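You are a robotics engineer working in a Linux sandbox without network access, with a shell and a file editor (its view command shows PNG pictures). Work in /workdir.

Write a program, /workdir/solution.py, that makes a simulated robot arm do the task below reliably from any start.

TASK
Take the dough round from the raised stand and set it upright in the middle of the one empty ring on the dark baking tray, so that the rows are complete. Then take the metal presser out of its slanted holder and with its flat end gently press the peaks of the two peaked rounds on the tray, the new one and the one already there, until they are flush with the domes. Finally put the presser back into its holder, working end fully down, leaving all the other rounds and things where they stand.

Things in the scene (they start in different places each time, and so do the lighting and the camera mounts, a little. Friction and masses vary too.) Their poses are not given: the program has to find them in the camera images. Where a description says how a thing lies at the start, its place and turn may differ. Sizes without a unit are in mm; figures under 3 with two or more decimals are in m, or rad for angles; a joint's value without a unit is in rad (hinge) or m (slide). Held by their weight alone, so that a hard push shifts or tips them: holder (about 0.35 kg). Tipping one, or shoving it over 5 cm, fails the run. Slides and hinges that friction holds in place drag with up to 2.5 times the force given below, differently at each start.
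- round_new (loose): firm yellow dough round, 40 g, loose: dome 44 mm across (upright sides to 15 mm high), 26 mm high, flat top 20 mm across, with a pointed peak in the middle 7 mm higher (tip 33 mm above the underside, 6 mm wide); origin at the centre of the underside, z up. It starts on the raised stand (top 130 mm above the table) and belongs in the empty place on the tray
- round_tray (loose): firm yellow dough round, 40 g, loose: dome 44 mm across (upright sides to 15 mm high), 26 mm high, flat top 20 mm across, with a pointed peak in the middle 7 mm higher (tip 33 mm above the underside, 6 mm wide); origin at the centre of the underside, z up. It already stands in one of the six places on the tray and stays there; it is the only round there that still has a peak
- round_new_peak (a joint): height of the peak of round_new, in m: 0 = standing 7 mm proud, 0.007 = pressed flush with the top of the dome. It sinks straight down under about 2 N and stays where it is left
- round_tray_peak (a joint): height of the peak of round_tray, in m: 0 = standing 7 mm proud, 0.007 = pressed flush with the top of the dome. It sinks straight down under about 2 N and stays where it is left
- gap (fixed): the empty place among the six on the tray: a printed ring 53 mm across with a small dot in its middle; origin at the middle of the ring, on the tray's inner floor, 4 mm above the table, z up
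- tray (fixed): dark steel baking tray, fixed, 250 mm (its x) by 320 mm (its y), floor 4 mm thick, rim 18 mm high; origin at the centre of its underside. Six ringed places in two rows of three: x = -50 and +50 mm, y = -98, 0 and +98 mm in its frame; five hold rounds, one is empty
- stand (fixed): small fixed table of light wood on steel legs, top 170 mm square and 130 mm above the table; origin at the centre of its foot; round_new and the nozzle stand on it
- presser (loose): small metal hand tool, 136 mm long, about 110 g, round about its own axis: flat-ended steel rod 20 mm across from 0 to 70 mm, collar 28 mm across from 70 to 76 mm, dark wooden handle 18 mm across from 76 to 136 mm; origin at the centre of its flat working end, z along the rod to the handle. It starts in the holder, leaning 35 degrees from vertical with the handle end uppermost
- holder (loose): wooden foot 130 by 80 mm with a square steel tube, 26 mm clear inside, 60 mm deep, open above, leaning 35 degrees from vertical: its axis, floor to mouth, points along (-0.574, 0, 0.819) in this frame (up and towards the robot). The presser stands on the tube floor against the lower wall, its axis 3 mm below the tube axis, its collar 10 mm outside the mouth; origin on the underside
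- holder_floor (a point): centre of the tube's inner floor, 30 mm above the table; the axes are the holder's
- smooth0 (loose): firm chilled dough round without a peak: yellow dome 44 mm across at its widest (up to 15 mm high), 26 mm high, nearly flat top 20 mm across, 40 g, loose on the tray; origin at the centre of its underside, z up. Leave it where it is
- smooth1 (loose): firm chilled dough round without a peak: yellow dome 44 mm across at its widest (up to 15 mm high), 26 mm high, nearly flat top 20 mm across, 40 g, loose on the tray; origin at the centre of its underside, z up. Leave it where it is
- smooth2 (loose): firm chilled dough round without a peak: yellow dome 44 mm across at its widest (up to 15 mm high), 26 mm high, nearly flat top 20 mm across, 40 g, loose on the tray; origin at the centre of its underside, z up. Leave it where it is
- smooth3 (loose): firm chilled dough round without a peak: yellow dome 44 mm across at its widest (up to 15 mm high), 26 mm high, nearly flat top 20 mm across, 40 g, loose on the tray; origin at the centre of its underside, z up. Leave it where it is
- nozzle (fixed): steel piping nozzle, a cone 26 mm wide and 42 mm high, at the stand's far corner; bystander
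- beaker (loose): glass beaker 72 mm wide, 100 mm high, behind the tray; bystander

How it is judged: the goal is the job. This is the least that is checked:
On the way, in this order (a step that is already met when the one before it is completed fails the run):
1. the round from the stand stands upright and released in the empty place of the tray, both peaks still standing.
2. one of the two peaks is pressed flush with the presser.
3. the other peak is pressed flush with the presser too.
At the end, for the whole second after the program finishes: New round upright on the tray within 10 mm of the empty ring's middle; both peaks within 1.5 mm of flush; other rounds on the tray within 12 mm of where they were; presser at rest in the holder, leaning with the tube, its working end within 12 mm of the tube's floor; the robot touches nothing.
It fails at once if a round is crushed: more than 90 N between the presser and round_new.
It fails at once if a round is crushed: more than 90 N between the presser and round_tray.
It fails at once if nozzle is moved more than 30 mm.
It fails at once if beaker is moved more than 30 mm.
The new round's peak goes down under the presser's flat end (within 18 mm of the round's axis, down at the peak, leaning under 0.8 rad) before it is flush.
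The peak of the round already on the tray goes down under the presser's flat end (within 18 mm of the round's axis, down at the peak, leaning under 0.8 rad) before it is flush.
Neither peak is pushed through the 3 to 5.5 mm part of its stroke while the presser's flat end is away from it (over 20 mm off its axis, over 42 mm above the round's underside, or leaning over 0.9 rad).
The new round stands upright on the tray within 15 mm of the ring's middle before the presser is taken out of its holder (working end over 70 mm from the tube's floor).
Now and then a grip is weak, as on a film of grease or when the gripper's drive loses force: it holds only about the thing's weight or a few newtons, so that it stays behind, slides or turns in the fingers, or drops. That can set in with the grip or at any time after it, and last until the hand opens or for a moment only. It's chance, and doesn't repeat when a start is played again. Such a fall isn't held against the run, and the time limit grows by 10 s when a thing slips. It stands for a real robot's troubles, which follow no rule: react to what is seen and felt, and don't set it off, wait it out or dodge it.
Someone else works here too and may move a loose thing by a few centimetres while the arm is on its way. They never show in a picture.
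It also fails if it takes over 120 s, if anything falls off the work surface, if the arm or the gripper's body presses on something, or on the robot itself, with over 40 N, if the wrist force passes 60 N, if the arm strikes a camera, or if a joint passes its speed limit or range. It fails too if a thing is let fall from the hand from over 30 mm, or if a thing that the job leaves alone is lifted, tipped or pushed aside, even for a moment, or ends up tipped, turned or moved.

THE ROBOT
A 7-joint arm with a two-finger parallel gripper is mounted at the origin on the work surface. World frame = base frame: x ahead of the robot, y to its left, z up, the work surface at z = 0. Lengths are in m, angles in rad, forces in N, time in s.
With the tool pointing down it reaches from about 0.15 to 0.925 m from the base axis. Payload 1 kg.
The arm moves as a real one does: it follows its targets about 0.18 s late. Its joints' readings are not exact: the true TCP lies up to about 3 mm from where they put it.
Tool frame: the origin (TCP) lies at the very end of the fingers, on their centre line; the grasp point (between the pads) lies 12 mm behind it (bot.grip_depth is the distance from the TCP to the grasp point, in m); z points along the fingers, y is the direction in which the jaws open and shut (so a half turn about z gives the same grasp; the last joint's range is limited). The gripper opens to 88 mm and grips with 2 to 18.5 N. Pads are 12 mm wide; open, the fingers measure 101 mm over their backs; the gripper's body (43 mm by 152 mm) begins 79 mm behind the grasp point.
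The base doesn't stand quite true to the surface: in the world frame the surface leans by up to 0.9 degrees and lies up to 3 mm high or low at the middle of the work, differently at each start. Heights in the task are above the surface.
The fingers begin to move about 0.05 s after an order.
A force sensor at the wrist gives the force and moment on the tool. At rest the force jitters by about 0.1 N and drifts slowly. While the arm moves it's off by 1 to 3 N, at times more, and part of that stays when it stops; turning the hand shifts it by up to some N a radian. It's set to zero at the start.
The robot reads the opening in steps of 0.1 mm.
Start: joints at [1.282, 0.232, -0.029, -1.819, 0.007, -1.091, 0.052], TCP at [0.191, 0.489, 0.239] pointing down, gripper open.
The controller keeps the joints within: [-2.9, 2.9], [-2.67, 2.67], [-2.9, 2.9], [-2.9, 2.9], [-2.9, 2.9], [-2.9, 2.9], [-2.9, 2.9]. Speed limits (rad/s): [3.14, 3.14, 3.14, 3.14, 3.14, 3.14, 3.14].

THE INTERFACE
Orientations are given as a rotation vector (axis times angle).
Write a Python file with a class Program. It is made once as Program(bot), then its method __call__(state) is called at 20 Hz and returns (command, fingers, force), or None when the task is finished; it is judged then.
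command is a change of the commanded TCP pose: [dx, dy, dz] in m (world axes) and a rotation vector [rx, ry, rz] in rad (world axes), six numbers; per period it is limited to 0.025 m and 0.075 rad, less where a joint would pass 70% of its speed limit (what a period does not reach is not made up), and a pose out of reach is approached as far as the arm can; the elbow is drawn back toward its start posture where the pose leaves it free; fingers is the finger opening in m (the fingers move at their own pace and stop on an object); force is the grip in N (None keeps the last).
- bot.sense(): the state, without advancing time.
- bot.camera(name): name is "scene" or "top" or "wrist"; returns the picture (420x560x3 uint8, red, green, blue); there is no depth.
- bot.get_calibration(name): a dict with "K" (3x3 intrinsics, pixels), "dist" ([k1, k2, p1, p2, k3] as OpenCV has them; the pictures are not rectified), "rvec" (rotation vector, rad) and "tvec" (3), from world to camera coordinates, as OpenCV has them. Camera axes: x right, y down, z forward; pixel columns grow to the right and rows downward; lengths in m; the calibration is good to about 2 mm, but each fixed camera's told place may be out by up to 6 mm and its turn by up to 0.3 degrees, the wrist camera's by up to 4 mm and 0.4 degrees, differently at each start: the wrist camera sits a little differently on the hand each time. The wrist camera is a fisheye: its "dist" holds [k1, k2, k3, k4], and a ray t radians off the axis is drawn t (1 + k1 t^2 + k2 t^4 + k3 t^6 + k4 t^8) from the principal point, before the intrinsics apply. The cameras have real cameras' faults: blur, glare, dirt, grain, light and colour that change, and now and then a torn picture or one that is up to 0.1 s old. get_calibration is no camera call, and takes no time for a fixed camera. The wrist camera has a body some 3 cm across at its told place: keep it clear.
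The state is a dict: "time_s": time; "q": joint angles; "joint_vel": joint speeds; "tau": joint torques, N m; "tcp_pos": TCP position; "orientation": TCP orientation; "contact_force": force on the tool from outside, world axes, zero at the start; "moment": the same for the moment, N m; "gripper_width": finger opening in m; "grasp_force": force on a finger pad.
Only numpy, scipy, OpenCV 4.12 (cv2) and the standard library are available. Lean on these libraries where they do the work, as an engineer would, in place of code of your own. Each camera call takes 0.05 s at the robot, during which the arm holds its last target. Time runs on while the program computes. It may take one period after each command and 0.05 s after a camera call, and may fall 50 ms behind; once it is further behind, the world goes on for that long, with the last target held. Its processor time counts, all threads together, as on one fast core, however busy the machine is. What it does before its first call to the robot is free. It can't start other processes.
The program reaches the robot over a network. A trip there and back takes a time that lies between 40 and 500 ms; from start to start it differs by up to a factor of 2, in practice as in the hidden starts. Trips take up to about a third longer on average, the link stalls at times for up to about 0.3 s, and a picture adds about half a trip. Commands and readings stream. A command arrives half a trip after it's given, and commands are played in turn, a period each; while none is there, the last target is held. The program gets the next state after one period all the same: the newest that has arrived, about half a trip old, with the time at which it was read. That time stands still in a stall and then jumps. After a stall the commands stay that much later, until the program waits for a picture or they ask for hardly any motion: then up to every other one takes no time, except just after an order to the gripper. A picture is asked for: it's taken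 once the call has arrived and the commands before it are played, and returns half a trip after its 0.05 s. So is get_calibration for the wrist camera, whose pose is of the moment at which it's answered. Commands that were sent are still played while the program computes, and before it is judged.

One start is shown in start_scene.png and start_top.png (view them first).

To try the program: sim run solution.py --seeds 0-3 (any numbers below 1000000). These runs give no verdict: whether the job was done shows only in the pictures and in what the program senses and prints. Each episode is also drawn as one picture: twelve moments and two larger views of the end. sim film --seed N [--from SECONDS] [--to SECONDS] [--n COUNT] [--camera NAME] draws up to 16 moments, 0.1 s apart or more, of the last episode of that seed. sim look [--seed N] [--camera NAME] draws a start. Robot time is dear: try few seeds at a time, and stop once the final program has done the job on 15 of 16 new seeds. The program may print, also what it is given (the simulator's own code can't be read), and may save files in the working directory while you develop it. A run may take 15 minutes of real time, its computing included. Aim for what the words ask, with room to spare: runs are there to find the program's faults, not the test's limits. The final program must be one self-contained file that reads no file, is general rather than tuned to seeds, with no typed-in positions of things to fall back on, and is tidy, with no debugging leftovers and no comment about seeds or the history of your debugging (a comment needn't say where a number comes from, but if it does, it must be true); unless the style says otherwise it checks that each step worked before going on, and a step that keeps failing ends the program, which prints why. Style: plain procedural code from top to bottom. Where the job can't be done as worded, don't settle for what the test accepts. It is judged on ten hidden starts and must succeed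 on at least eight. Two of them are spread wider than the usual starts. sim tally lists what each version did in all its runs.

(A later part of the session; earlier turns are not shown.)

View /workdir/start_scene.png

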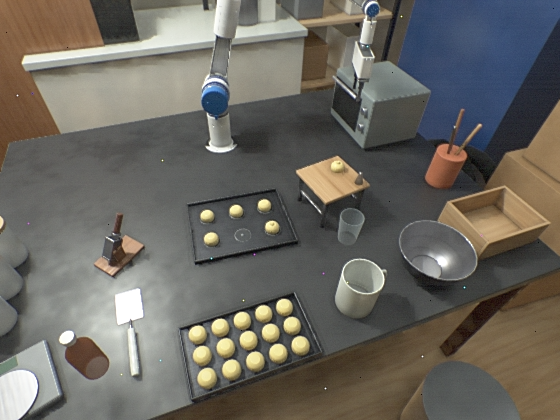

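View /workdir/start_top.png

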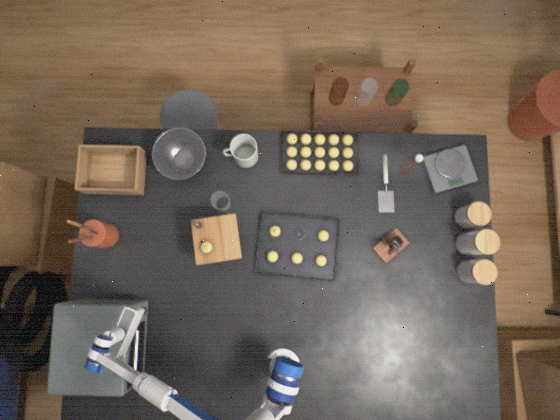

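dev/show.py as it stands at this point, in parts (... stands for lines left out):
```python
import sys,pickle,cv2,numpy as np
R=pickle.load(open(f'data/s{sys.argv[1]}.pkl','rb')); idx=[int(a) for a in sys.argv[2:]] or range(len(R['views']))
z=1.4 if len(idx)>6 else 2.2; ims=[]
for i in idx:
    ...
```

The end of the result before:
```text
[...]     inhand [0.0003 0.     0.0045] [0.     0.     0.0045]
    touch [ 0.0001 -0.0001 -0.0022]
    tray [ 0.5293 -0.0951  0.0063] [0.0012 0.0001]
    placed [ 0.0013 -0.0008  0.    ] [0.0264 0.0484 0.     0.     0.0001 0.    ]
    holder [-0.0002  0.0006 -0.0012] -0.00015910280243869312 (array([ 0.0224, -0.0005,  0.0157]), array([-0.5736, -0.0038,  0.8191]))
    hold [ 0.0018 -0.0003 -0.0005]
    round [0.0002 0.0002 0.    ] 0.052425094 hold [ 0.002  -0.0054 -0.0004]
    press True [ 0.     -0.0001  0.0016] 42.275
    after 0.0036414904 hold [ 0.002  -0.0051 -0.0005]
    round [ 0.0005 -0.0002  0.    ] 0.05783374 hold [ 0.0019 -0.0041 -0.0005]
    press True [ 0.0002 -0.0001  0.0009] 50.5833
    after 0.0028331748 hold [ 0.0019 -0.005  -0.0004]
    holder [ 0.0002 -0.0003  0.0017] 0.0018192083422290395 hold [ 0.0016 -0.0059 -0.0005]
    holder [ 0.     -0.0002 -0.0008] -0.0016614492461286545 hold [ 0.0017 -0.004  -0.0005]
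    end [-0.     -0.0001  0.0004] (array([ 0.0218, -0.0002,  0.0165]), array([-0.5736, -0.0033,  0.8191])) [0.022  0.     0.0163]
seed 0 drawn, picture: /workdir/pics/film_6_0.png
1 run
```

```bash
cd /workdir; python3 dev/show.py 0
```

View /tmp/v.png

View /workdir/pics/film_6_0.png

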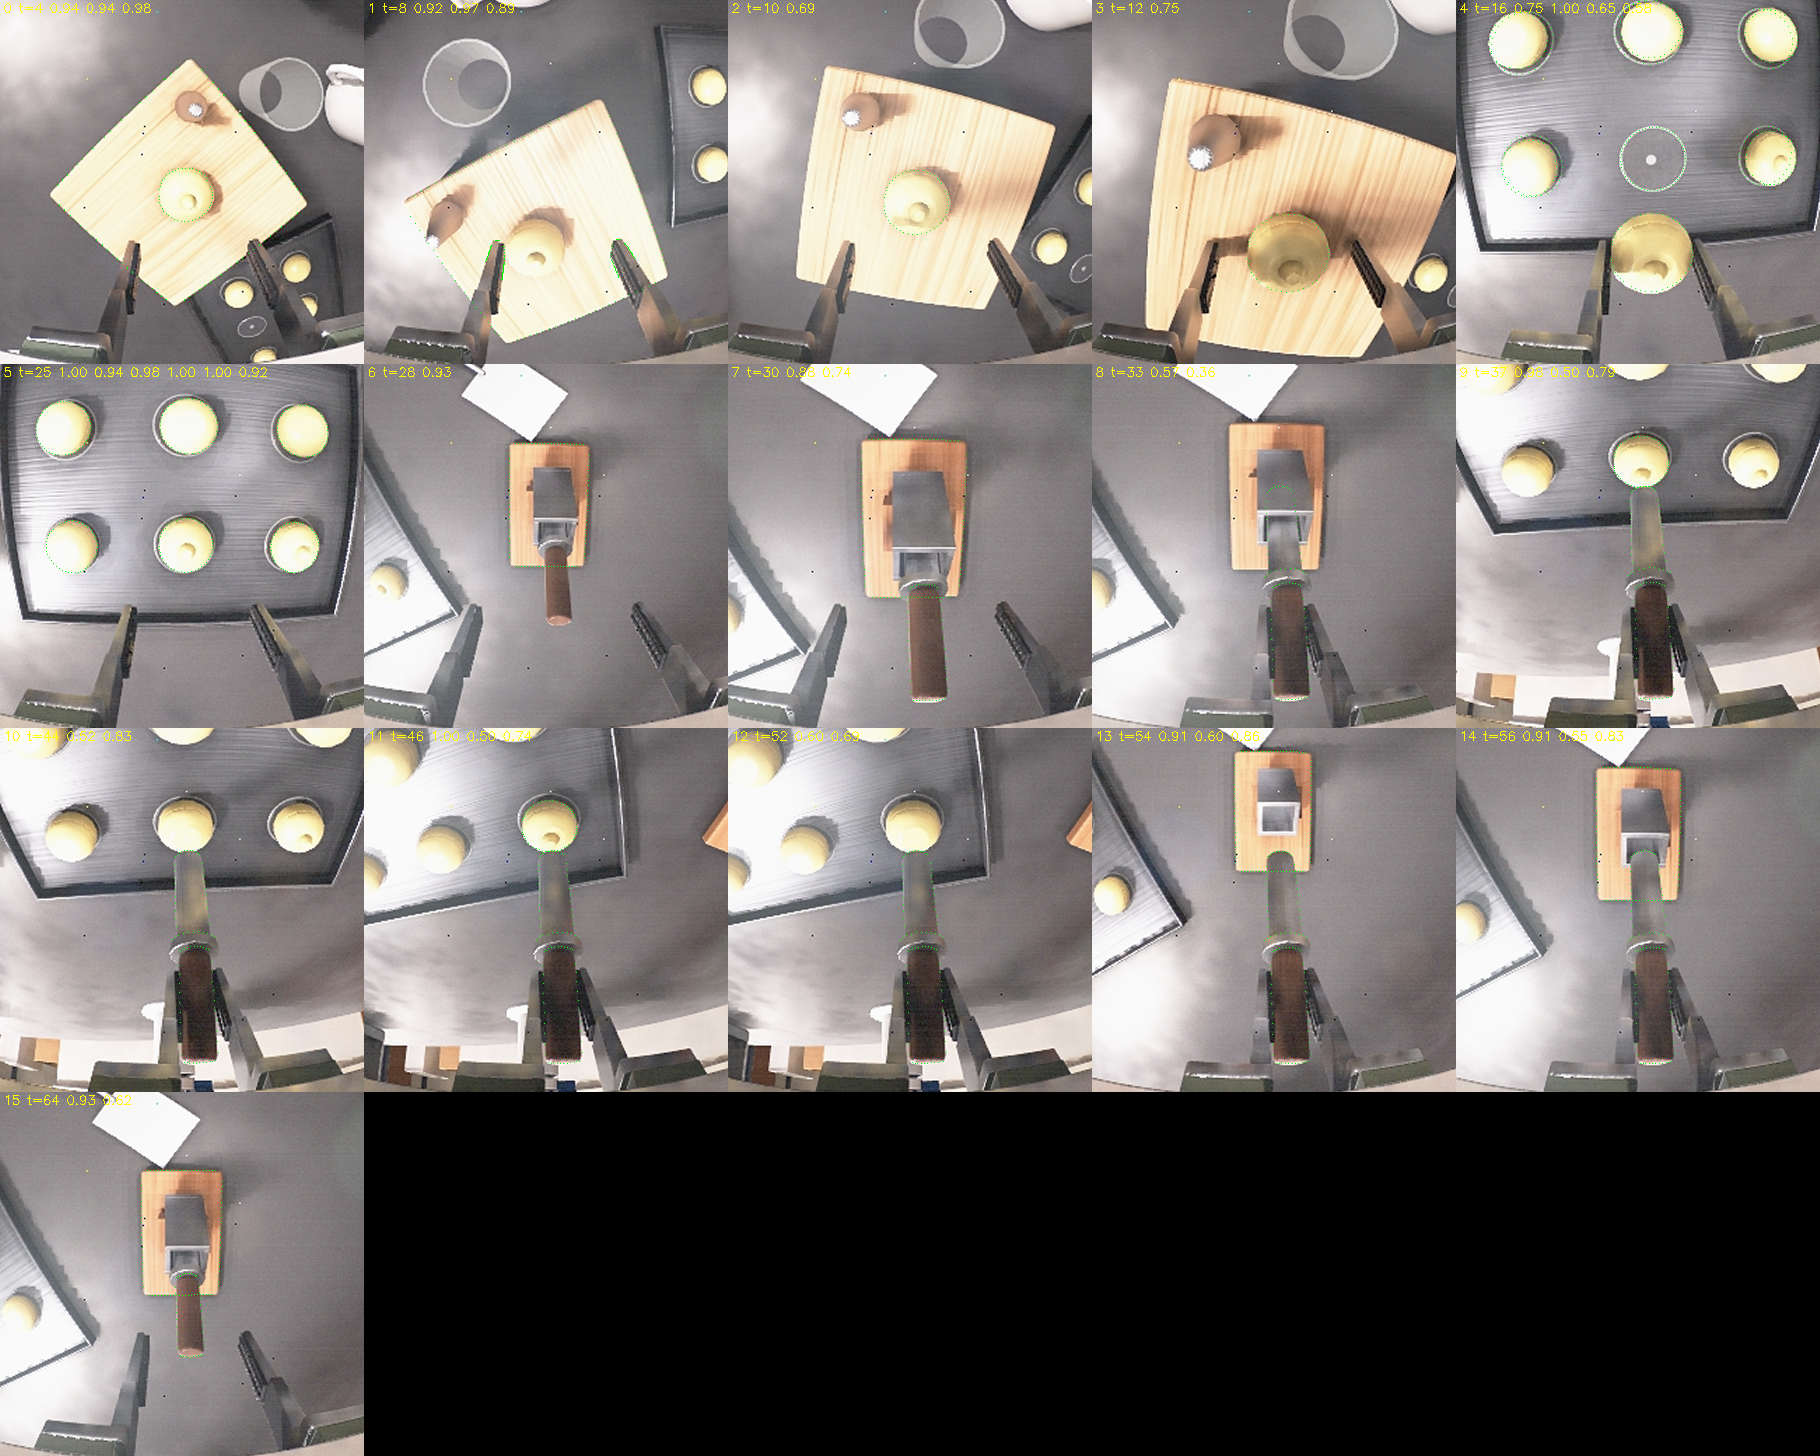

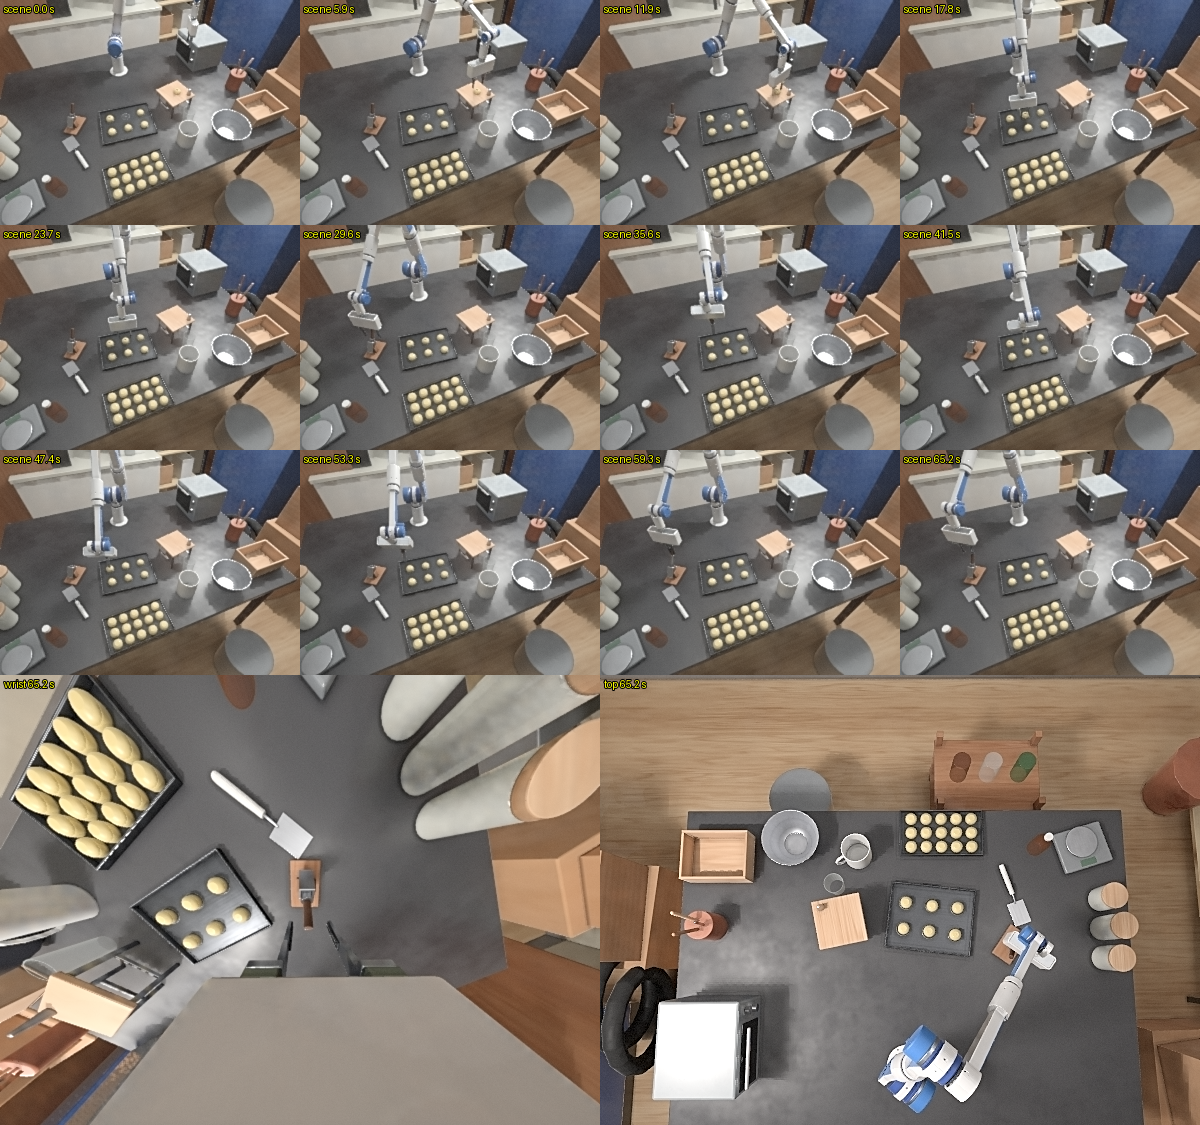

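```bash
cd /workdir; cat > dev/plot.py <<'E'
import sys,pickle,cv2,numpy as np
R=pickle.load(open(f'data/s{sys.argv[1]}.pkl','rb')); L=R['log']
t=np.array([l[0]['time_s'] for l in L]); t0,t1=(float(sys.argv[2]),float(sys.argv[3])) if len(sys.argv)>2 else (0,t[-1])
im=np.full((700,1600,3),255,np.uint8)
def pl(y,row,sc,col): cv2.polylines(im,[np.c_[(t-t0)/(t1-t0)*1600,row-y*sc].astype(np.int32)],False,col)
F=np.array([l[0]['contact_force'] for l in L])
for k in range(-10,16,5): cv2.line(im,(0,220-k*14),(1600,220-k*14),(220,220,220)); cv2.putText(im,str(k),(0,220-k*14),0,.4,(0,0,0))
for k in range(int(t0),int(t1),2): x=int((k-t0)/(t1-t0)*1600); cv2.line(im,(x,0),(x,700),(235,235,235)); cv2.putText(im,str(k),(x,695),0,.4,(0,0,0))
for i,c in enumerate([(0,0,255),(0,160,0),(255,0,0)]): pl(F[:,i],220,14,c)
pl(np.array([l[0]['gripper_width'] for l in L]),680,3000,(0,0,0)); pl(np.array([l[0]['grasp_force'] for l in L]),680,10,(255,0,255)); pl(np.array([l[0]['tcp_pos'][2] for l in L]),680,1200,(0,160,160))
cv2.imwrite('/tmp/p.png',im)
E
python3 dev/plot.py 0; python3 dev/show.py 0 8 9 14 10 12 13
```

View /tmp/p.png

View /tmp/v.png

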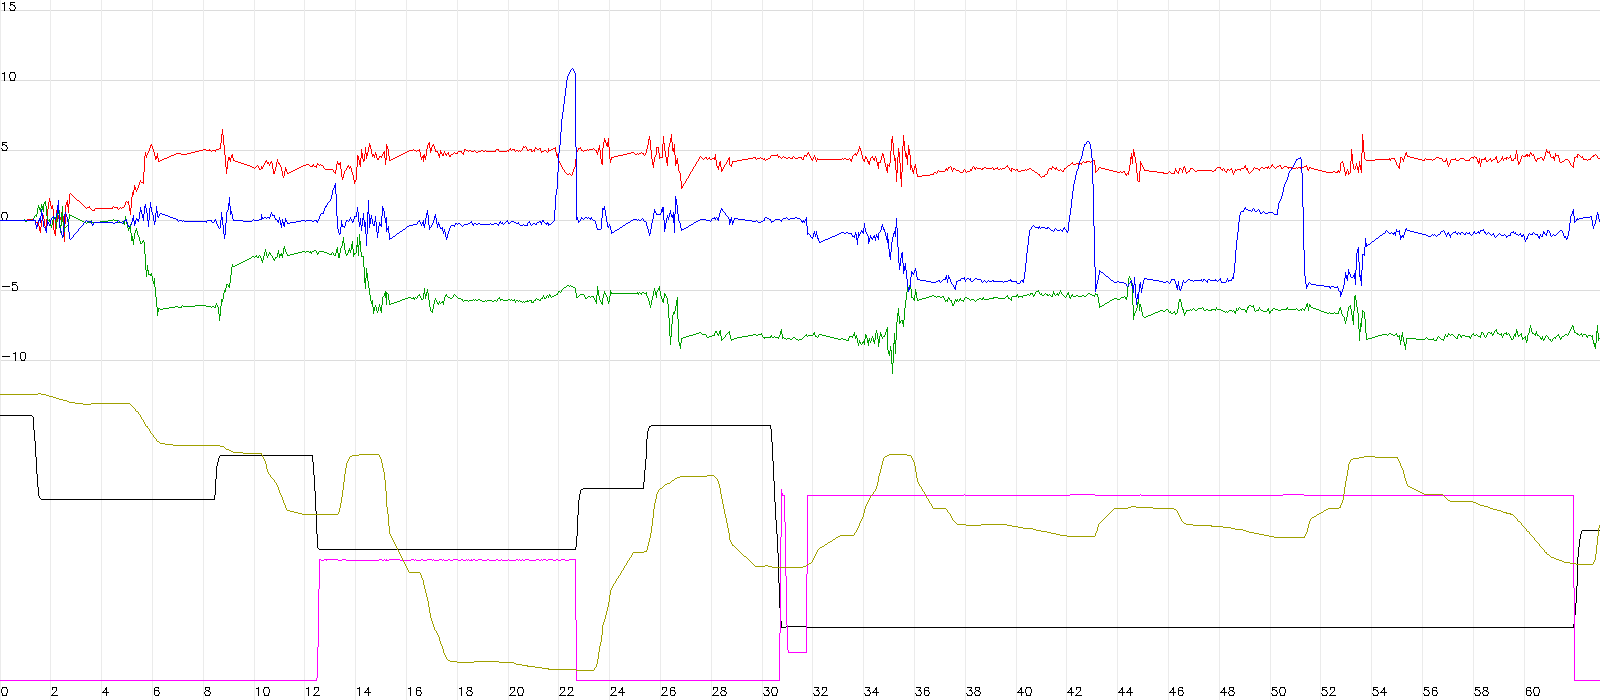

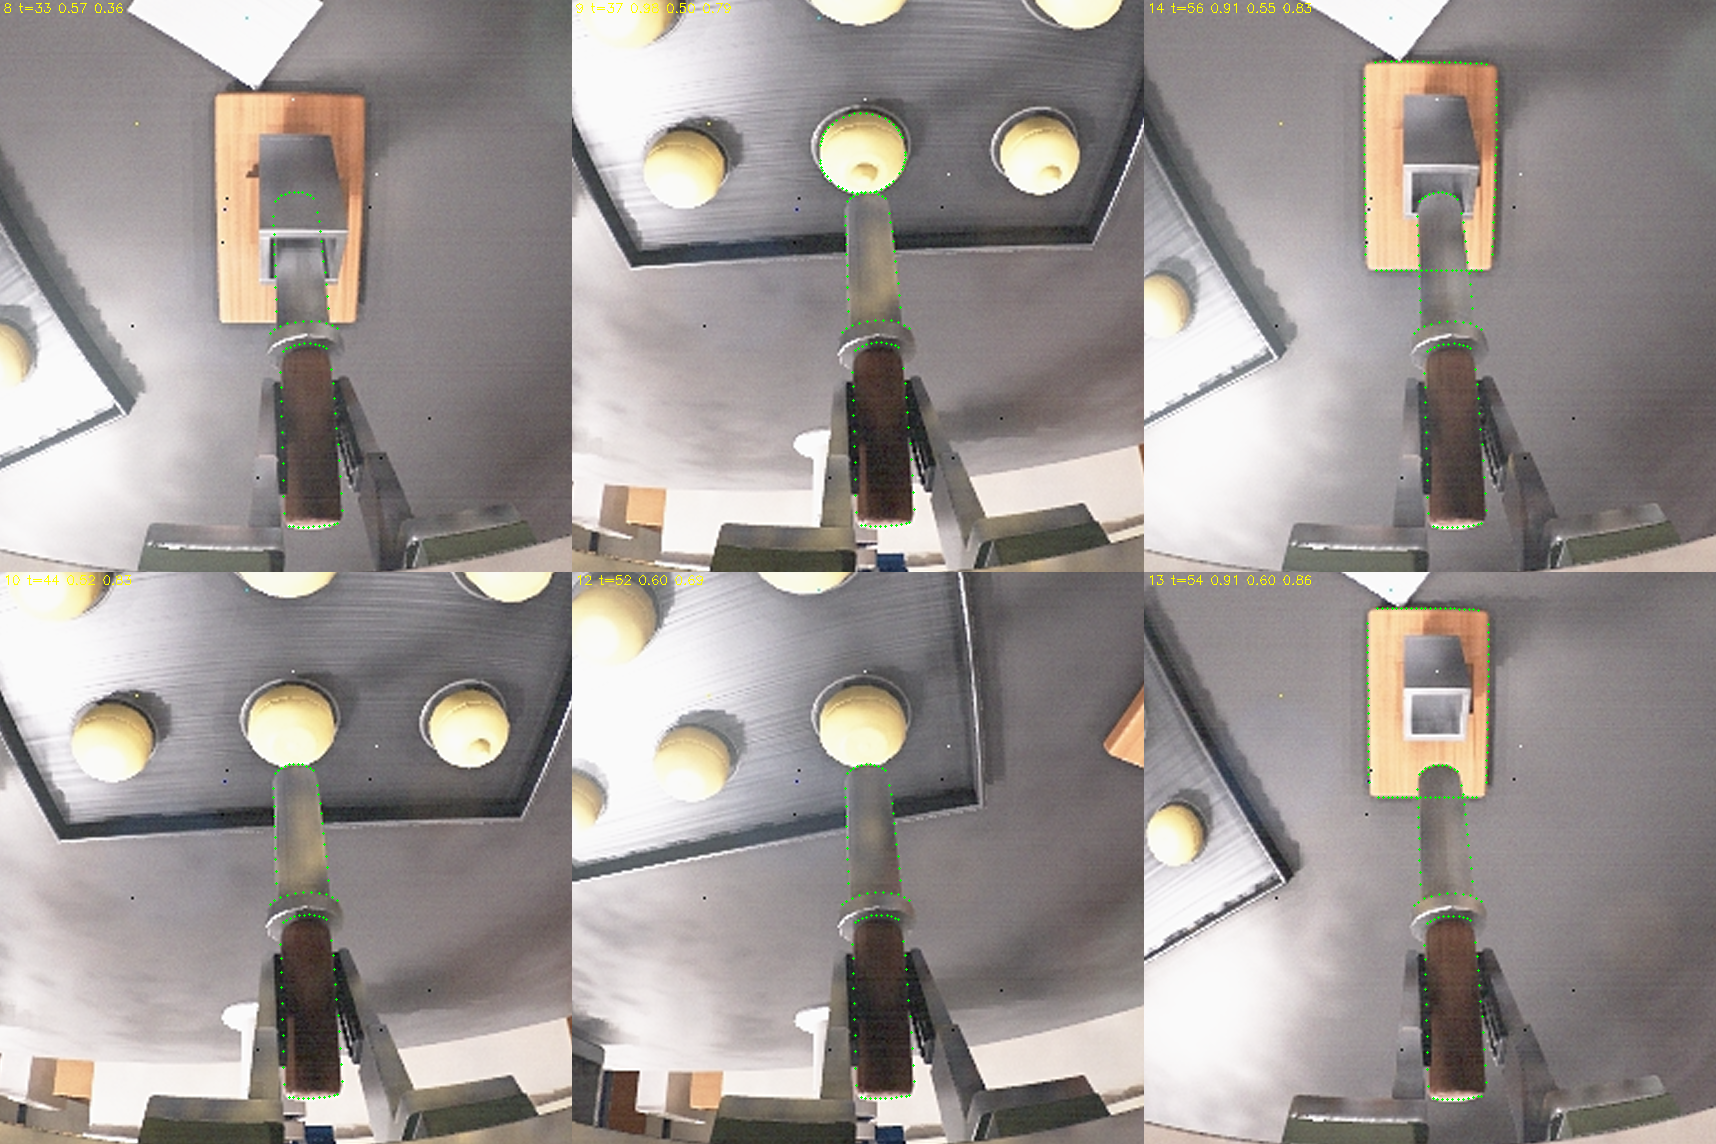

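```bash
cd /workdir; python3 - <<'E'
s=open('solution.py').read()
def rep(a,b):
    global s
    assert s.count(a)==1,(s.count(a),a); s=s.replace(a,b)
def between(a,b,new):
    global s
    i=s.index(a); j=s.index(b,i) if b else len(s); s=s[:i]+new+s[j:]
rep('''HUE_BOOST = np.array([[0.33, 0.33, 0.33], [2.0, -2.0, 0.0], [0.0, 1.5, -1.5]])\n''','')
rep("norm(step @ HUE_BOOST.T) if","norm(step) / 2 if")
rep('''GRIP_AT = 0.095                                             # along the presser from its flat end
''','''ROUND_WIDTH, HANDLE_WIDTH = 0.044, 0.018
HANDLE_MIDDLE = 0.106                                       # from the presser's flat end
GRIP_DEPTH = 0.0115

# A hold on the presser: (length from its flat end to the grasp point, its angle to the
# fingers, its offset across the pads). With this one the hand is upright at the holder,
# which keeps the wrist well away from its stretched-out singularity.
GOOD_HOLD = np.array([0.095, LEAN, 0.0])
FIRM_GRIP, DOUGH_GRIP, LIGHT_GRIP = 18.5, 12.0, 2.0         # N
DOME_FORCE = 7.0                                            # N; a peak gives way under 5 at most
''')
rep('''class Dropped(StepFailed):
    """The fingers have lost what they held."""
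''','''class Slipped(StepFailed):
    """The presser is still in the fingers, but it has moved or the grip is weak."""
''')
rep('''def grid_around(''','''def on_table(scene, points):
    """The points straight below on the work surface."""
    return points - (to_local(scene.tray, points)[..., 2:] + TRAY_FLOOR) * UP


def on_floor(scene, points):
    """The points straight below on the tray, or on the work surface beside it."""
    in_tray = distance_outside(scene.tray, TRAY_SIZE, points) == 0
    return on_table(scene, points) + TRAY_FLOOR * in_tray[..., None] * UP


def grid_around(''')
between('''    """Edges of pressers with''','''    tip, axis = tip[''','''    """Edges of pressers with their flat ends at tip (..., 3), as (outline, look) pairs:
    the handle's sides, its two ends, the rod's sides, and the rims of flat end and collar."""
''')
between("    handle = join([flanks","# ------","""    return [(flanks(0.082, 0.132, 0.009, 10), RED),
            (join([arc(0.076, 0.009, 1), arc(0.1355, 0.009, -1)]), RED),
            (flanks(0.004, 0.056, 0.010, 10), ANY),
            (join([arc(0.0, 0.010, 1), arc(0.070, 0.014, 1)]), ANY)]


""")
rep('''    stand = rough_rectangle(np.float32(plan @ BRIGHT), grid, STAND_SIZE)
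    return SimpleNamespace(tray=tray, gap=gap, holder=holder, stand=stand)
''','''    wide_and_bright = cv2.morphologyEx(np.float32(plan @ BRIGHT), cv2.MORPH_OPEN, disc(13))
    stand = rough_rectangle(wide_and_bright, grid, STAND_SIZE)
    return SimpleNamespace(tray=tray, gap=gap, holder=holder, stand=stand)
''')
rep('''def rough_rectangle(''','''def disc(size):
    return cv2.getStructuringElement(cv2.MORPH_ELLIPSE, (size, size))


def rough_rectangle(''')
rep('''    disc = cv2.getStructuringElement(cv2.MORPH_ELLIPSE, (9, 9))\n''','')
rep("cv2.MORPH_BLACKHAT, disc)","cv2.MORPH_BLACKHAT, disc(9))")
rep('''def nozzle_on_stand''','''def round_near(view, base):
    return fit_round(view, grid_around(base, 0.045, 0.0025), DOUGH)


def fallen_round(view, scene, lost_at):
    """The new round, wherever it has come to stand near the place where it was lost."""
    if distance_outside(scene.stand, STAND_SIZE, lost_at) < 0.03:
        with suppress(StepFailed):
            return with_peak(view, round_on_stand(view, scene.stand))
    grid = on_table(scene, grid_around(lost_at, 0.3, 0.004)) + 0.016 * UP
    spots = yellow_spots(sample(view.image, project(view, grid)), grid)
    others = norm((spots[:, None] - full_places(scene))[..., :2]).min(1)
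    for spot in sorted(spots[others > 0.02], key=lambda spot: norm(spot - lost_at)):
        with suppress(StepFailed):
            spots_near = grid_around(on_floor(scene, spot), 0.012, 0.003)
            return with_peak(view, fit_round(view, spots_near, YELLOW))
    raise StepFailed("the new round is not seen standing upright anywhere near where it fell")


def nozzle_on_stand''')
between("def fit_holder","def fit_holder",'''def with_peak(view, base):
    if peak_shade(view, base) < PEAK_SHADE:
        raise StepFailed("the new round does not show its peak on top")
    return base


def full_places(scene):
    return to_world(scene.tray, np.delete(PLACES, scene.gap, 0))


''')
rep('''ANY, LINE = "any", "line"\n''','''ANY, LINE = "any", "line"\nPEAK_SHADE = 0.008                                          # least peak_shade() of a standing peak\n''')
rep("from types import","from contextlib import suppress\nfrom types import")
between("def presser_in_holder","# ---------------------------------------------------------------- moving",'''def presser_in_holder(view, holder):
    """How far the presser's flat end is above the tube's floor; None if it is not in the tube."""
    def outlines(x):
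        along, sideways = (np.asarray(v)[..., None] for v in x)
        tip = to_world(holder, TUBE_FLOOR - TUBE_PLAY * TUBE_UP + along * TUBE_AXIS)
        return presser_outlines(view, tip, unit(TUBE_AXIS + sideways * Y) @ holder.R.T)[:2]

    tried = np.array(np.meshgrid(np.arange(0, 0.03, 0.002), np.arange(-0.06, 0.061, 0.015))).reshape(2, -1)
    score = sum(edge_score(view, *part) for part in outlines(tried))
    print("in holder", score.max())
    if score.max() < 1.0:
        return None
    x, _ = fit(lambda x: [(view, *part) for part in outlines(x)], tried[:, score.argmax()],
               [0.002, 0.02], (2,))
    return x[0]


def held_pose(hold):
    """Flat end and axis of the presser in the tool frame."""
    length, angle, offset = (np.asarray(v)[..., None] for v in hold)
    axis = -np.sin(angle) * X - np.cos(angle) * UP
    return offset * np.cross(axis, Y) - GRIP_DEPTH * UP - length * axis, axis


def presser_in_hand(view, expected):
    """The hold on the presser as the camera sees it; of holds that fit alike, the expected one."""
    def outlines(hold):
        tip, axis = held_pose(hold)
        return presser_outlines(view, to_world(view.hand, tip), axis @ view.hand.R.T)

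    tried = np.meshgrid(np.arange(0.083, 0.14, 0.002), np.arange(-0.3, 1.3, 0.03), [-0.004, 0, 0.004])
    tried = np.c_[expected, np.reshape(tried, (3, -1))]
    score = sum(edge_score(view, *part) for part in outlines(tried)[1::2]) - 30 * np.abs(tried[2])
    score[0] += 0.25
    hold, support = fit(lambda x: [(view, *part) for part in outlines(x)], tried[:, score.argmax()],
                        [0.003, 0.03, 0.001], (3, 2))
    print("hold", hold, np.round(support, 2), score[0], score[1:].max(), tried[:, 1 + score[1:].argmax()])
    if support[1] + support[3] < 0.7:
        raise StepFailed("the presser is not seen clearly in the fingers")
    return hold


def rough_presser(view, scene, lost_at):
    """Flat end and axis of the presser lying or standing near the place where it was lost."""
    grid = on_floor(scene, grid_around(lost_at, 0.28, 0.004))
    yaws = np.radians(np.arange(0, 360, 5))
    lying = unit(np.c_[np.cos(yaws), np.sin(yaws), np.full(len(yaws), 0.057)])
    best_score, best = -np.inf, None
    for axes, tip_height in ((lying, 0.01), (UP[None], 0.0)):
        middles = grid + (tip_height + HANDLE_MIDDLE * axes[0, 2]) * UP
        plan = cv2.GaussianBlur(sample(view.image, project(view, middles)), (0, 0), 1)
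        brown = np.maximum(plan[..., 0] - plan[..., 1] - 0.3 * (plan[..., 1] - plan[..., 2]), 0)
        narrow = cv2.morphologyEx(brown, cv2.MORPH_TOPHAT, disc(9))
        narrow[distance_outside(scene.holder, FOOT_SIZE, middles) < 0.004] = 0
        narrow[distance_outside(scene.stand, STAND_SIZE, middles) < 0.01] = 0
        middles = middles.reshape(-1, 3)[np.argsort(-narrow.ravel())[:10000 // len(lying)]]
        tips = (middles[:, None] - HANDLE_MIDDLE * axes).reshape(-1, 3)
        directions = np.tile(axes, (len(middles), 1))
        score = sum(edge_score(view, *part) for part in presser_outlines(view, tips, directions))
        print("rough presser", score.max(), tips[score.argmax()], directions[score.argmax()])
        if score.max() > best_score:
            best_score, best = score.max(), (tips[score.argmax()], directions[score.argmax()])
    return best


def fit_presser(views, tip, axis):
    """Flat end and axis of the loose presser, from views of it from different places."""
    def pose(x):
        direction = turn(x[3:]) @ axis
        return tip + HANDLE_MIDDLE * (axis - direction) + x[:3], direction

    x, support = fit(lambda x: [(v, *part) for v in views for part in presser_outlines(v, *pose(x))],
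                     np.zeros(6), [0.005] * 3 + [0.08] * 3, (10, 6, 3, 2))
    print("fit presser", x, np.round(support, 2))
    if np.mean(support[-4:]) < 0.45:
        raise StepFailed("the fallen presser is not seen clearly")
    return pose(x)


''')
rep('''        raise Dropped("it slipped out of the fingers")''','''        raise StepFailed("it slipped out of the fingers")''')
between("def grasp(","def release(",'''def grip_is_weak(rig):
    return rig.state["grasp_force"] < 0.5 * rig.grip


def grasp(rig, width, grip):
    """Close on a thing of the given width, and check that it is held with the force asked."""
    rig.opening, rig.grip = 0.0, grip
    widths = []
    for _ in range(40):
        yield from wait(rig, PERIOD)
        widths.append(rig.state["gripper_width"])
        if widths[-1] < width + 0.004 and len(widths) > 5 and np.ptp(widths[-5:]) < 0.0003:
            break
    if abs(widths[-1] - width) > 0.004 or grip_is_weak(rig):
        force = rig.state["grasp_force"]
        yield from release(rig, width + 0.025)
        raise StepFailed(f"the fingers closed to {widths[-1] * 1000:.0f} mm with {force:.1f} N")
    rig.held = width - 0.006


''')
between("# ---------------------------------------------------------------- the round",None,'''# ---------------------------------------------------------------- the round

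def calibrate_at_stand(rig, scene):
    """Measure the stand, the wrist camera's mount, the nozzle and the new round."""
    out = azimuth(scene.stand.p)
    rig.opening = 0.06
    yield from travel(rig, scene.stand.p + 0.10 * UP, hand_down(out + 0.6), 0.23)
    stand = yield from measure(rig, fit_stand, scene.stand)
    far = rig.view
    R = hand_down(out - 0.7)
    yield from move(rig, stand.p + 0.035 * R[:, 0] + 0.06 * UP, R)
    rig.mount, stand = yield from measure(rig, lambda near: fit_mount(far, near, stand))
    far = aimed(far, rig.mount)
    scene.stand, scene.nozzle = stand, nozzle_on_stand(far, stand)
    scene.new_round = round_on_stand(far, stand)
    above_table = to_local(stand, scene.tray.p)[2] + STAND_HEIGHT
    scene.tray = frame(scene.tray.p + (TRAY_FLOOR - above_table) * UP, scene.tray.yaw, stand.tilt)


def roomy_hand(scene, base):
    """The upright hand, turned as little as gives it room round a round standing at base."""
    fingers = np.array([[0, 0.038, 0], [0, -0.038, 0]])
    body = np.array([[x, y, 0] for x in (-0.022, 0.022) for y in (-0.076, 0.076)] + [[0.1, -0.015, 0]])

    def merit(yaw):
        R = hand_down(yaw)
        tips = base + fingers @ R.T
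        if base[2] > STAND_HEIGHT / 2:
            room = norm(tips - scene.nozzle).min() - 0.025
        else:
            beyond_rim = (np.abs(to_local(scene.tray, tips)[:, :2]) - np.array(TRAY_SIZE) / 2).max(1)
            room = min(distance_outside(scene.stand, STAND_SIZE, base + body @ R.T).min() - 0.01,
                       norm(tips[:, None] - full_places(scene)).min() - 0.03,
                       np.abs(beyond_rim).min() - 0.008)
        return min(room, 0.015) - 0.002 * abs(yaw - azimuth(base))

    return hand_down(max(azimuth(base) + np.arange(-1.5, 1.51, 0.1), key=merit))


def clear_height(scene, a, b, height):
    """A height for going from a to b: the given one, or above the nozzle if the stand is near."""
    way = a + np.linspace(0, 1, 20)[:, None] * (b - a)
    near_stand = distance_outside(scene.stand, STAND_SIZE, way).min() < 0.055
    return max(height, scene.stand.p[2] + 0.055) if near_stand else height


def find_fallen_round(rig, scene):
    rig.opening = 0.088
    R = hand_down(azimuth(rig.lost_at))
    yield from travel(rig, np.r_[rig.lost_at[:2], 0.22] - 0.05 * R[:, 0], R, 0.22)
    scene.new_round = yield from measure(rig, fallen_round, scene, rig.lost_at)
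    rig.lost_at = None


def pick_round(rig, scene):
    """Grip the new round by its upright sides; returns its underside in the tool frame."""
    rig.opening = 0.072
    for _ in range(TRIES):
        base = scene.new_round
        R = roomy_hand(scene, base)
        above = base + 0.055 * UP - 0.01 * R[:, 0]
        yield from travel(rig, above, R, clear_height(scene, rig.p, above, above[2]))
        scene.new_round = yield from measure(rig, round_near, base)
        if norm(scene.new_round - base) < 0.008:
            break
    base = scene.new_round
    yield from move(rig, base + 0.035 * UP)
    yield from move(rig, base + 0.004 * UP, speed=0.06)
    scene.new_round = yield from measure(rig, round_near, base)
    miss = to_local(rig.view.hand, scene.new_round)
    if abs(miss[0]) > 0.0025 or abs(miss[1]) > 0.005:
        raise StepFailed("the round is not between the fingers")
    yield from grasp(rig, ROUND_WIDTH, DOUGH_GRIP)
    return miss * [1, 0, 1]


def set_round_down(rig, scene, underside):
    """Carry the round to the empty ring and lower it until the tray is felt."""
    ring = to_world(scene.tray, PLACES[scene.gap])
    R = roomy_hand(scene, ring)
    above = ring + 0.085 * UP - 0.03 * R[:, 0]
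    yield from travel(rig, above, R, clear_height(scene, rig.p, above, above[2]))
    scene.tray = yield from measure(rig, fit_tray, scene.tray, scene.gap)
    slid = underside + np.arange(0, 0.013, 0.001)[:, None] * UP
    outlines = round_outline(rig.view, to_world(rig.view.hand, slid))
    lowest = slid[edge_score(rig.view, outlines, YELLOW).argmax()]
    ring = to_world(scene.tray, PLACES[scene.gap])
    yield from move(rig, ring - R @ lowest + 0.03 * UP)
    yield from move(rig, ring - R @ lowest + 0.003 * UP, speed=0.08)
    felt = yield from lower_until_felt(rig, ring - R @ underside - 0.006 * UP)
    print("touch", felt, rig.p - (ring - R @ underside), lowest - underside)
    yield from release(rig, 0.064)
    scene.new_round = ring
    if not felt:
        raise StepFailed("the tray was not felt under the round")


def read_tray(view, scene):
    """The new round, and the round on the tray whose top shows a peak most clearly."""
    new = round_near(view, scene.new_round)
    others = [fit_round(view, grid_around(p, 0.03, 0.003), YELLOW) for p in full_places(scene)]
    shades = np.array([peak_shade(view, base) for base in others])
    print("shades", peak_shade(view, new), shades)
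    second, first = np.sort(shades)[-2:]
    if first < max(PEAK_SHADE, 2 * second):
        raise StepFailed("cannot tell which round on the tray has a peak")
    return with_peak(view, new), others[shades.argmax()]


def place_round(rig, scene):
    """One try at getting the new round from where it is into the ring, checked by sight."""
    if rig.lost_at is not None:
        yield from find_fallen_round(rig, scene)
    if rig.held or norm(scene.new_round - to_world(scene.tray, PLACES[scene.gap])) > 0.004:
        if not rig.held:
            scene.underside = yield from pick_round(rig, scene)
        yield from set_round_down(rig, scene, scene.underside)
    R = hand_down(scene.tray.yaw)
    yield from travel(rig, scene.tray.p + 0.1 * UP - 0.06 * R[:, 0], R, 0.1)
    scene.new_round, peaked = yield from measure(rig, read_tray, scene)
    off = norm(scene.new_round - to_world(scene.tray, PLACES[scene.gap]))
    print("off", off)
    if off > 0.004:
        raise StepFailed(f"the round stands {off * 1000:.0f} mm from the ring's middle")
    scene.to_press = [scene.new_round, peaked]


# ---------------------------------------------------------------- the presser

def hand_for(tip, yaw, lean, hold, tilt):
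    """Tool pose that puts the held presser's flat end at tip, its handle leaning back from yaw."""
    R = turn([*tilt, 0.0]) @ hand_down(yaw, hold[1] - lean)
    return tip - R @ held_pose(hold)[0], R


def hand_in_tube(holder, hold, along, across=0.0):
    """Tool pose for the presser on the tube's axis, along from the floor, raised by across."""
    tip = to_world(holder, TUBE_FLOOR + along * TUBE_AXIS + across * TUBE_UP)
    return hand_for(tip, holder.yaw, LEAN, hold, holder.tilt)


def check_hold(rig):
    """Take a picture and update the hold from it; Slipped if that has changed or is weak."""
    before = rig.hold
    rig.hold = yield from measure(rig, presser_in_hand, before)
    if grip_is_weak(rig):
        raise Slipped("the grip on the presser is weak")
    if norm(held_pose(rig.hold)[0] - held_pose(before)[0]) > 0.0045:
        raise Slipped("the presser has moved in the fingers")


def look_at_holder(rig, scene):
    """Measure the holder from above its handle; how far up the tube the presser is, if it is in."""
    rig.opening = 0.085
    for _ in range(TRIES):
        before = scene.holder
        p, R = hand_in_tube(before, GOOD_HOLD, 0.0, -TUBE_PLAY)
        yield from travel(rig, p + 0.075 * UP, R, 0.165)
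        scene.holder = yield from measure(rig, fit_holder, before)
        if norm(scene.holder.p - before.p) < 0.02:
            break
    return presser_in_holder(rig.view, scene.holder)


def take_from_holder(rig, scene, along):
    """Grip the handle with the hand upright, and draw the presser out along the tube."""
    for _ in range(TRIES):
        before = scene.holder
        yield from move(rig, *hand_in_tube(before, GOOD_HOLD, along, -TUBE_PLAY), speed=0.12)
        scene.holder = yield from measure(rig, fit_holder, before)
        if norm(scene.holder.p - before.p) < 0.004:
            break
    yield from move(rig, *hand_in_tube(scene.holder, GOOD_HOLD, along, -TUBE_PLAY))
    yield from grasp(rig, HANDLE_WIDTH, FIRM_GRIP)
    rig.hold = GOOD_HOLD
    yield from move(rig, *hand_in_tube(scene.holder, GOOD_HOLD, along + 0.003))
    yield from move(rig, *hand_in_tube(scene.holder, GOOD_HOLD, 0.03), speed=0.06)
    try:
        yield from check_hold(rig)
    except StepFailed as trouble:
        yield from move(rig, rig.p - max(0.028 + GOOD_HOLD[0] - rig.hold[0], 0)
                        * (scene.holder.R @ TUBE_AXIS), speed=0.06)
        yield from release(rig, 0.06)
        raise StepFailed(str(trouble))
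    yield from move(rig, *hand_in_tube(scene.holder, GOOD_HOLD, TUBE_DEPTH + 0.018), speed=0.08)


def take_fallen_presser(rig, scene):
    """Find the presser and pick it up. If it lies, it is raised in a light grip, so that it
    pivots between the pads while its flat end stays on the ground."""
    rig.opening = 0.06
    R = hand_down(azimuth(rig.lost_at))
    yield from travel(rig, np.r_[rig.lost_at[:2], 0.2] - 0.06 * R[:, 0], R, 0.2)
    far = yield from look(rig)
    tip, axis = rough_presser(far, scene, rig.lost_at)
    tip, axis = fit_presser([far], tip, axis)
    handle = rig.lost_at = tip + HANDLE_MIDDLE * axis
    standing = axis[2] > 0.9
    out = azimuth(handle)
    yaw = out if standing else out + np.clip(wrap(azimuth(-axis) - out), -2.7, 2.7)
    yield from move(rig, np.r_[handle[:2], 0.2], hand_down((out + yaw) / 2))
    yield from move(rig, handle + 0.07 * UP, hand_down(yaw, LEAN if standing else 0.0))
    tip, axis = yield from measure(rig, lambda near: fit_presser([far, near], tip, axis))
    if standing:
        yield from move(rig, *hand_for(tip, yaw, 0.0, GOOD_HOLD, scene.tray.tilt), speed=0.1)
        yield from grasp(rig, HANDLE_WIDTH, FIRM_GRIP)
    else:
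        handle = tip + HANDLE_MIDDLE * axis
        yaw = out + np.clip(yaw - out + wrap(azimuth(-axis) - yaw), -2.7, 2.7)
        lowest = max(handle[2] - GRIP_DEPTH, on_floor(scene, handle)[2] + 0.003)
        rig.opening = 0.04
        yield from move(rig, handle + 0.03 * UP, hand_down(yaw))
        rest_force = yield from force_at_rest(rig)
        if (yield from creep(rig, np.r_[handle[:2], lowest], 0.02, rest_force, 4.0)):
            raise StepFailed("the fingers meet something beside the fallen presser")
        yield from grasp(rig, HANDLE_WIDTH, LIGHT_GRIP)
        back, start, lean = -rig.R[:, 0], rig.p, np.arccos(axis[2])
        for share in (1 - np.cos(np.linspace(0, np.pi, 45))) / 2:
            now = lean + share * (LEAN - lean)
            swing = (np.sin(now) - np.sin(lean)) * back + (np.cos(now) - np.cos(lean)) * UP
            yield from step(rig, start + HANDLE_MIDDLE * swing, rig.R)
        yield from grasp(rig, HANDLE_WIDTH, FIRM_GRIP)
    rig.hold, rig.lost_at = GOOD_HOLD, None
    yield from move(rig, np.r_[rig.p[:2], 0.19])
    yield from move(rig, rig.p, hand_down((out + yaw) / 2))
    yield from move(rig, rig.p, hand_down(out, LEAN))
    rig.hold = yield from measure(rig, presser_in_hand, GOOD_HOLD)
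    if abs(rig.hold[1] - LEAN) > 0.25 or not 0.09 < rig.hold[0] < 0.118:
        raise Slipped("the presser is held awkwardly")


def take_presser(rig, scene):
    if rig.lost_at is None or distance_outside(scene.holder, FOOT_SIZE, rig.lost_at) < 0.04:
        along = yield from look_at_holder(rig, scene)
        if along is not None:
            rig.lost_at = None
            yield from take_from_holder(rig, scene, along)
            return
        if rig.lost_at is None:
            raise StepFailed("the presser is not seen in its holder")
    yield from take_fallen_presser(rig, scene)


def free_spot(rig, scene):
    """The nearest spot on the table, between the robot and the things, with room round it."""
    spots = on_table(scene, grid_around(np.zeros(3), 0.6, 0.02).reshape(-1, 3))
    room = np.min([distance_outside(scene.tray, TRAY_SIZE, spots),
                   distance_outside(scene.holder, FOOT_SIZE, spots) - 0.03,
                   distance_outside(scene.stand, STAND_SIZE, spots) - 0.15], 0)
    usable = ((room > 0.06) & (spots[:, 0] > 0.15) & (norm(spots) > 0.28)
              & (norm(spots) < min(norm(scene.tray.p), norm(scene.holder.p))))
    return spots[usable][norm(spots[usable] - rig.p).argmin()]


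def regrip_presser(rig, scene):
    """Stand the presser on the table, let go, and take a fresh, good hold."""
    spot = free_spot(rig, scene)
    yaw, tilt = azimuth(spot), scene.tray.tilt
    p, R = hand_for(spot + 0.03 * UP, yaw, 0.0, rig.hold, tilt)
    yield from travel(rig, p, R, max(rig.p[2], p[2] + 0.03))
    for _ in range(TRIES):
        before = rig.hold
        rig.hold = yield from measure(rig, presser_in_hand, before)
        if abs(rig.hold[1] - before[1]) < 0.05:
            break
        yield from move(rig, *hand_for(spot + 0.03 * UP, yaw, 0.0, rig.hold, tilt))
    p, R = hand_for(spot, yaw, 0.0, rig.hold, tilt)
    yield from move(rig, p + 0.004 * UP, R, speed=0.08)
    if not (yield from lower_until_felt(rig, p - 0.01 * UP)):
        raise Slipped("the table was not felt under the presser")
    yield from release(rig, 0.05)
    rig.lost_at = spot
    yield from move(rig, *hand_for(spot, yaw, 0.0, GOOD_HOLD, tilt))
    yield from grasp(rig, HANDLE_WIDTH, FIRM_GRIP)
    rig.hold, rig.lost_at, rig.slipped = GOOD_HOLD, None, False
    yield from move(rig, rig.p + 0.06 * UP)
    rig.hold = yield from measure(rig, presser_in_hand, GOOD_HOLD)


def press_peak(rig, scene, base):
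    """Press with the presser upright until the dome is felt, and see that the peak is gone."""
    yaw, tilt = azimuth(base), scene.tray.tilt
    for _ in range(TRIES):
        p, R = hand_for(base + (DOME_HEIGHT + 0.028) * UP, yaw, 0.0, rig.hold, tilt)
        far = norm((p - rig.p)[:2]) > 0.01
        yield from travel(rig, p, R, max(p[2], rig.p[2] + 0.02) if far else 0)
        yield from check_hold(rig)
        before, base = base, fit_round(rig.view, grid_around(base, 0.045, 0.003), YELLOW)
        if norm(base - before) < 0.01:
            break
    shade = peak_shade(rig.view, base)
    flush, R = hand_for(base + DOME_HEIGHT * UP, yaw, 0.0, rig.hold, tilt)
    yield from move(rig, flush + (PEAK_HEIGHT + 0.004) * UP, R, speed=0.05)
    rest_force = yield from force_at_rest(rig)
    felt = ((yield from creep(rig, flush + 0.0005 * UP, 0.004, rest_force, DOME_FORCE))
            or (yield from creep(rig, flush - 0.006 * UP, 0.0015, rest_force, DOME_FORCE)))
    short = rig.state["tcp_pos"][2] - flush[2]
    yield from move(rig, flush + 0.028 * UP, speed=0.08)
    yield from check_hold(rig)
    print("press", felt, short, shade, peak_shade(rig.view, base), rig.state["time_s"])
    if not felt:
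        raise StepFailed("the dome was not felt under the presser")
    if peak_shade(rig.view, base) > max(0.4 * shade, 2 * PEAK_SHADE):
        raise StepFailed("the peak is still seen after pressing")


def return_presser(rig, scene):
    """Line the presser up with the tube by sight, slide it in, and let go at the floor."""
    p, R = hand_in_tube(scene.holder, rig.hold, TUBE_DEPTH + 0.05)
    yield from travel(rig, p, R, p[2])
    for _ in range(TRIES):
        yield from check_hold(rig)
        scene.holder = fit_holder(rig.view, scene.holder)
        p, R = hand_in_tube(scene.holder, rig.hold, TUBE_DEPTH + 0.012)
        if norm(p - rig.p) < 0.003:
            break
        yield from move(rig, p, R, speed=0.1)
    yield from move(rig, *hand_in_tube(scene.holder, rig.hold, TUBE_DEPTH + 0.005))
    rest_force = yield from force_at_rest(rig)
    for along, speed in ((TUBE_DEPTH - 0.01, 0.008), (0.008, 0.03)):
        goal = hand_in_tube(scene.holder, rig.hold, along)[0]
        if (yield from creep(rig, goal, speed, rest_force, 2.5)):
            yield from move(rig, p, R, speed=0.08)
            raise StepFailed("the presser does not slide into the tube")
    yield from move(rig, *hand_in_tube(scene.holder, rig.hold, 0.0015, -0.002), speed=0.02)
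    yield from wait(rig, 0.2)
    yield from release(rig, 0.06)


def use_presser(rig, scene):
    """One try at the work with the presser, going on from wherever the last one ended."""
    try:
        if rig.held and rig.slipped:
            yield from regrip_presser(rig, scene)
        if not rig.held:
            rig.slipped = False
            yield from take_presser(rig, scene)
        while scene.to_press:
            yield from press_peak(rig, scene, scene.to_press[0])
            scene.to_press.pop(0)
        yield from return_presser(rig, scene)
    except Slipped:
        rig.slipped = True
        raise
    along = yield from look_at_holder(rig, scene)
    print("end", along)
    if along is None:
        rig.lost_at = scene.holder.p
    if along is None or along > 0.005:
        raise StepFailed("the presser is not fully down in its holder")


# ---------------------------------------------------------------- the job

def read_lens(bot, hand):
    """The wrist camera's intrinsics and its told pose on the hand."""
    told = bot.get_calibration("wrist")
    axes = turn(told["rvec"]).T
    return SimpleNamespace(p=to_local(hand, -axes @ told["tvec"]), R=hand.R.T @ axes,
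                           K=told["K"], dist=told["dist"])


def find_things(rig, scene):
    """One try at locating everything; a second try uses the other fixed camera."""
    camera = next(rig.fixed_cameras)
    vars(scene).update(vars(survey(rig.bot, camera)))
    yield from calibrate_at_stand(rig, scene)


def persist(rig, scene, task, what):
    """Try a task until it works; one that keeps failing ends the program."""
    for _ in range(TRIES + 1):
        try:
            return (yield from task(rig, scene))
        except StepFailed as trouble:
            print(f"{rig.state['time_s']:.1f} s, {what}: {trouble}")
            last = trouble
    raise StepFailed(f"{what} keeps failing: {last}")


def job(rig):
    scene = SimpleNamespace()
    rig.p, rig.R = rig.state["tcp_pos"], turn(rig.state["orientation"])
    rig.lens = read_lens(rig.bot, rig)
    yield from persist(rig, scene, find_things, "finding the things")
    yield from persist(rig, scene, place_round, "placing the round")
    scene.holder = frame(on_table(scene, scene.holder.p) + FOOT_HEIGHT * UP,
                         scene.holder.yaw, scene.tray.tilt)
    yield from persist(rig, scene, use_presser, "using the presser")
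    print(f"Done at {rig.state['time_s']:.1f} s.")


class Program:
    def __init__(self, bot):
        self.rig = SimpleNamespace(
            bot=bot, fixed_cameras=cycle(["top", "scene"]), mount=np.zeros(6),
            opening=0.088, grip=None,
            held=None,          # while a thing is held: the opening below which it is gone
            lost_at=None,       # where the hand was when a thing was lost
            slipped=False)
        self.commands = job(self.rig)

    def __call__(self, state):
        self.rig.state = state
        try:
            return next(self.commands, None)
        except StepFailed as reason:
            print(f"Stopped at {state['time_s']:.1f} s: {reason}")
            return None
''')
rep("from types import","from itertools import cycle\nfrom types import")
rep('''def look(rig):''','''def lower_until_felt(rig, goal):
    """Lower what is held until it stands on something, and take the load off; False if it never does."""
    rest_force = yield from force_at_rest(rig)
    felt = yield from creep(rig, goal, 0.003, rest_force, 0.8)
    yield from move(rig, np.r_[rig.p[:2], rig.state["tcp_pos"][2] - 0.0005])
    yield from wait(rig, 0.2)
    return felt


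def look(rig):''')
open('solution.py','w').write(s)
E
python3 dev/t_coarse2.py
cat >> dev/offlib.py <<'E'
def views(name):
    R=pickle.load(open(f'data/s{name}.pkl','rb'))
    return [SimpleNamespace(**v,image=cv2.GaussianBlur(np.float32(v['raw']),(0,0),.7)) for v in R['views']],R
E
cat > /tmp/d.py <<'E'
import sys; sys.path.insert(0,'dev')
from offlib import *
V,R=views(0)
for i in range(8,15): t=time.process_time(); presser_in_hand(V[i],GOOD_HOLD); print(time.process_time()-t)
x=[f for f in R['fits'] if 'fit_holder' in f[1]][0][4]; h=frame(x[:3],x[3])
for i in (6,7,15,13): print(presser_in_holder(V[i],h))
for bot,V,m,info in ex2():
    sc=survey(bot,'top'); v=V('h1'); print(presser_in_holder(v,fit_holder(v,sc.holder)))
E
python3 /tmp/d.py
```

```text
data/look/top_130.png [np.float64(0.0039442274747688135), np.float64(0.0020000000000000018), np.float64(0.4327262414044245)]
data/look/top_132.png [np.float64(0.002666666733605137), np.float64(0.004472135954999683), np.float64(0.35573585706251226)]
done
hold [ 0.0954  0.2633 -0.0001] [0.4  0.55 0.15 0.27] 1.7799703075718365 2.311406191465946 [0.095 0.27  0.   ]
0.12328242600000006
hold [ 0.1379 -0.3105  0.0007] [0.   0.59 0.   0.41] 1.6312176488014178 1.9635925885727885 [ 0.139 -0.3    0.   ]
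0.11350707500000001
hold [ 0.0974  0.6392 -0.0036] [0.65 0.45 0.95 0.55] 1.7416929730864492 1.9088346481892557 [ 0.097  0.66  -0.004]
0.11568906300000004
hold [0.0957 0.2925 0.0002] [0.55 0.73 0.   0.27] 1.618591255363246 1.7281617677713021 [0.095 0.27  0.   ]
0.13245543800000004
hold [0.0955 0.2833 0.0002] [0.75 0.82 0.   0.32] 1.5853915727044772 1.7921174201778345 [0.095 0.27  0.   ]
0.11567524299999987
hold [ 0.0968  0.6068 -0.0008] [0.7  0.5  0.9  0.77] 2.4172579010769586 2.2516599799203956 [0.095 0.84  0.   ]
0.11771532500000004
hold [ 0.0967  0.6125 -0.001 ] [0.55 0.5  0.95 0.77] 2.272747496220581 2.1850139758833014 [0.095 0.84  0.   ]
0.11790109500000012
in holder 1.8094132587376666
-0.0011834267213456564
in holder 1.9416047128659883
-0.001149714827323233
in holder 1.892346056041803
0.0003808524974684665
in holder 0.8754546289020858
None
in holder 1.473896769487482
0.0006791936645871959
in holder 1.909053984386412
-0.0003400356734495922
in holder 1.908963255015747
0.00016299748221089395
in holder 1.9782222294875447
0.001390349903315466
```

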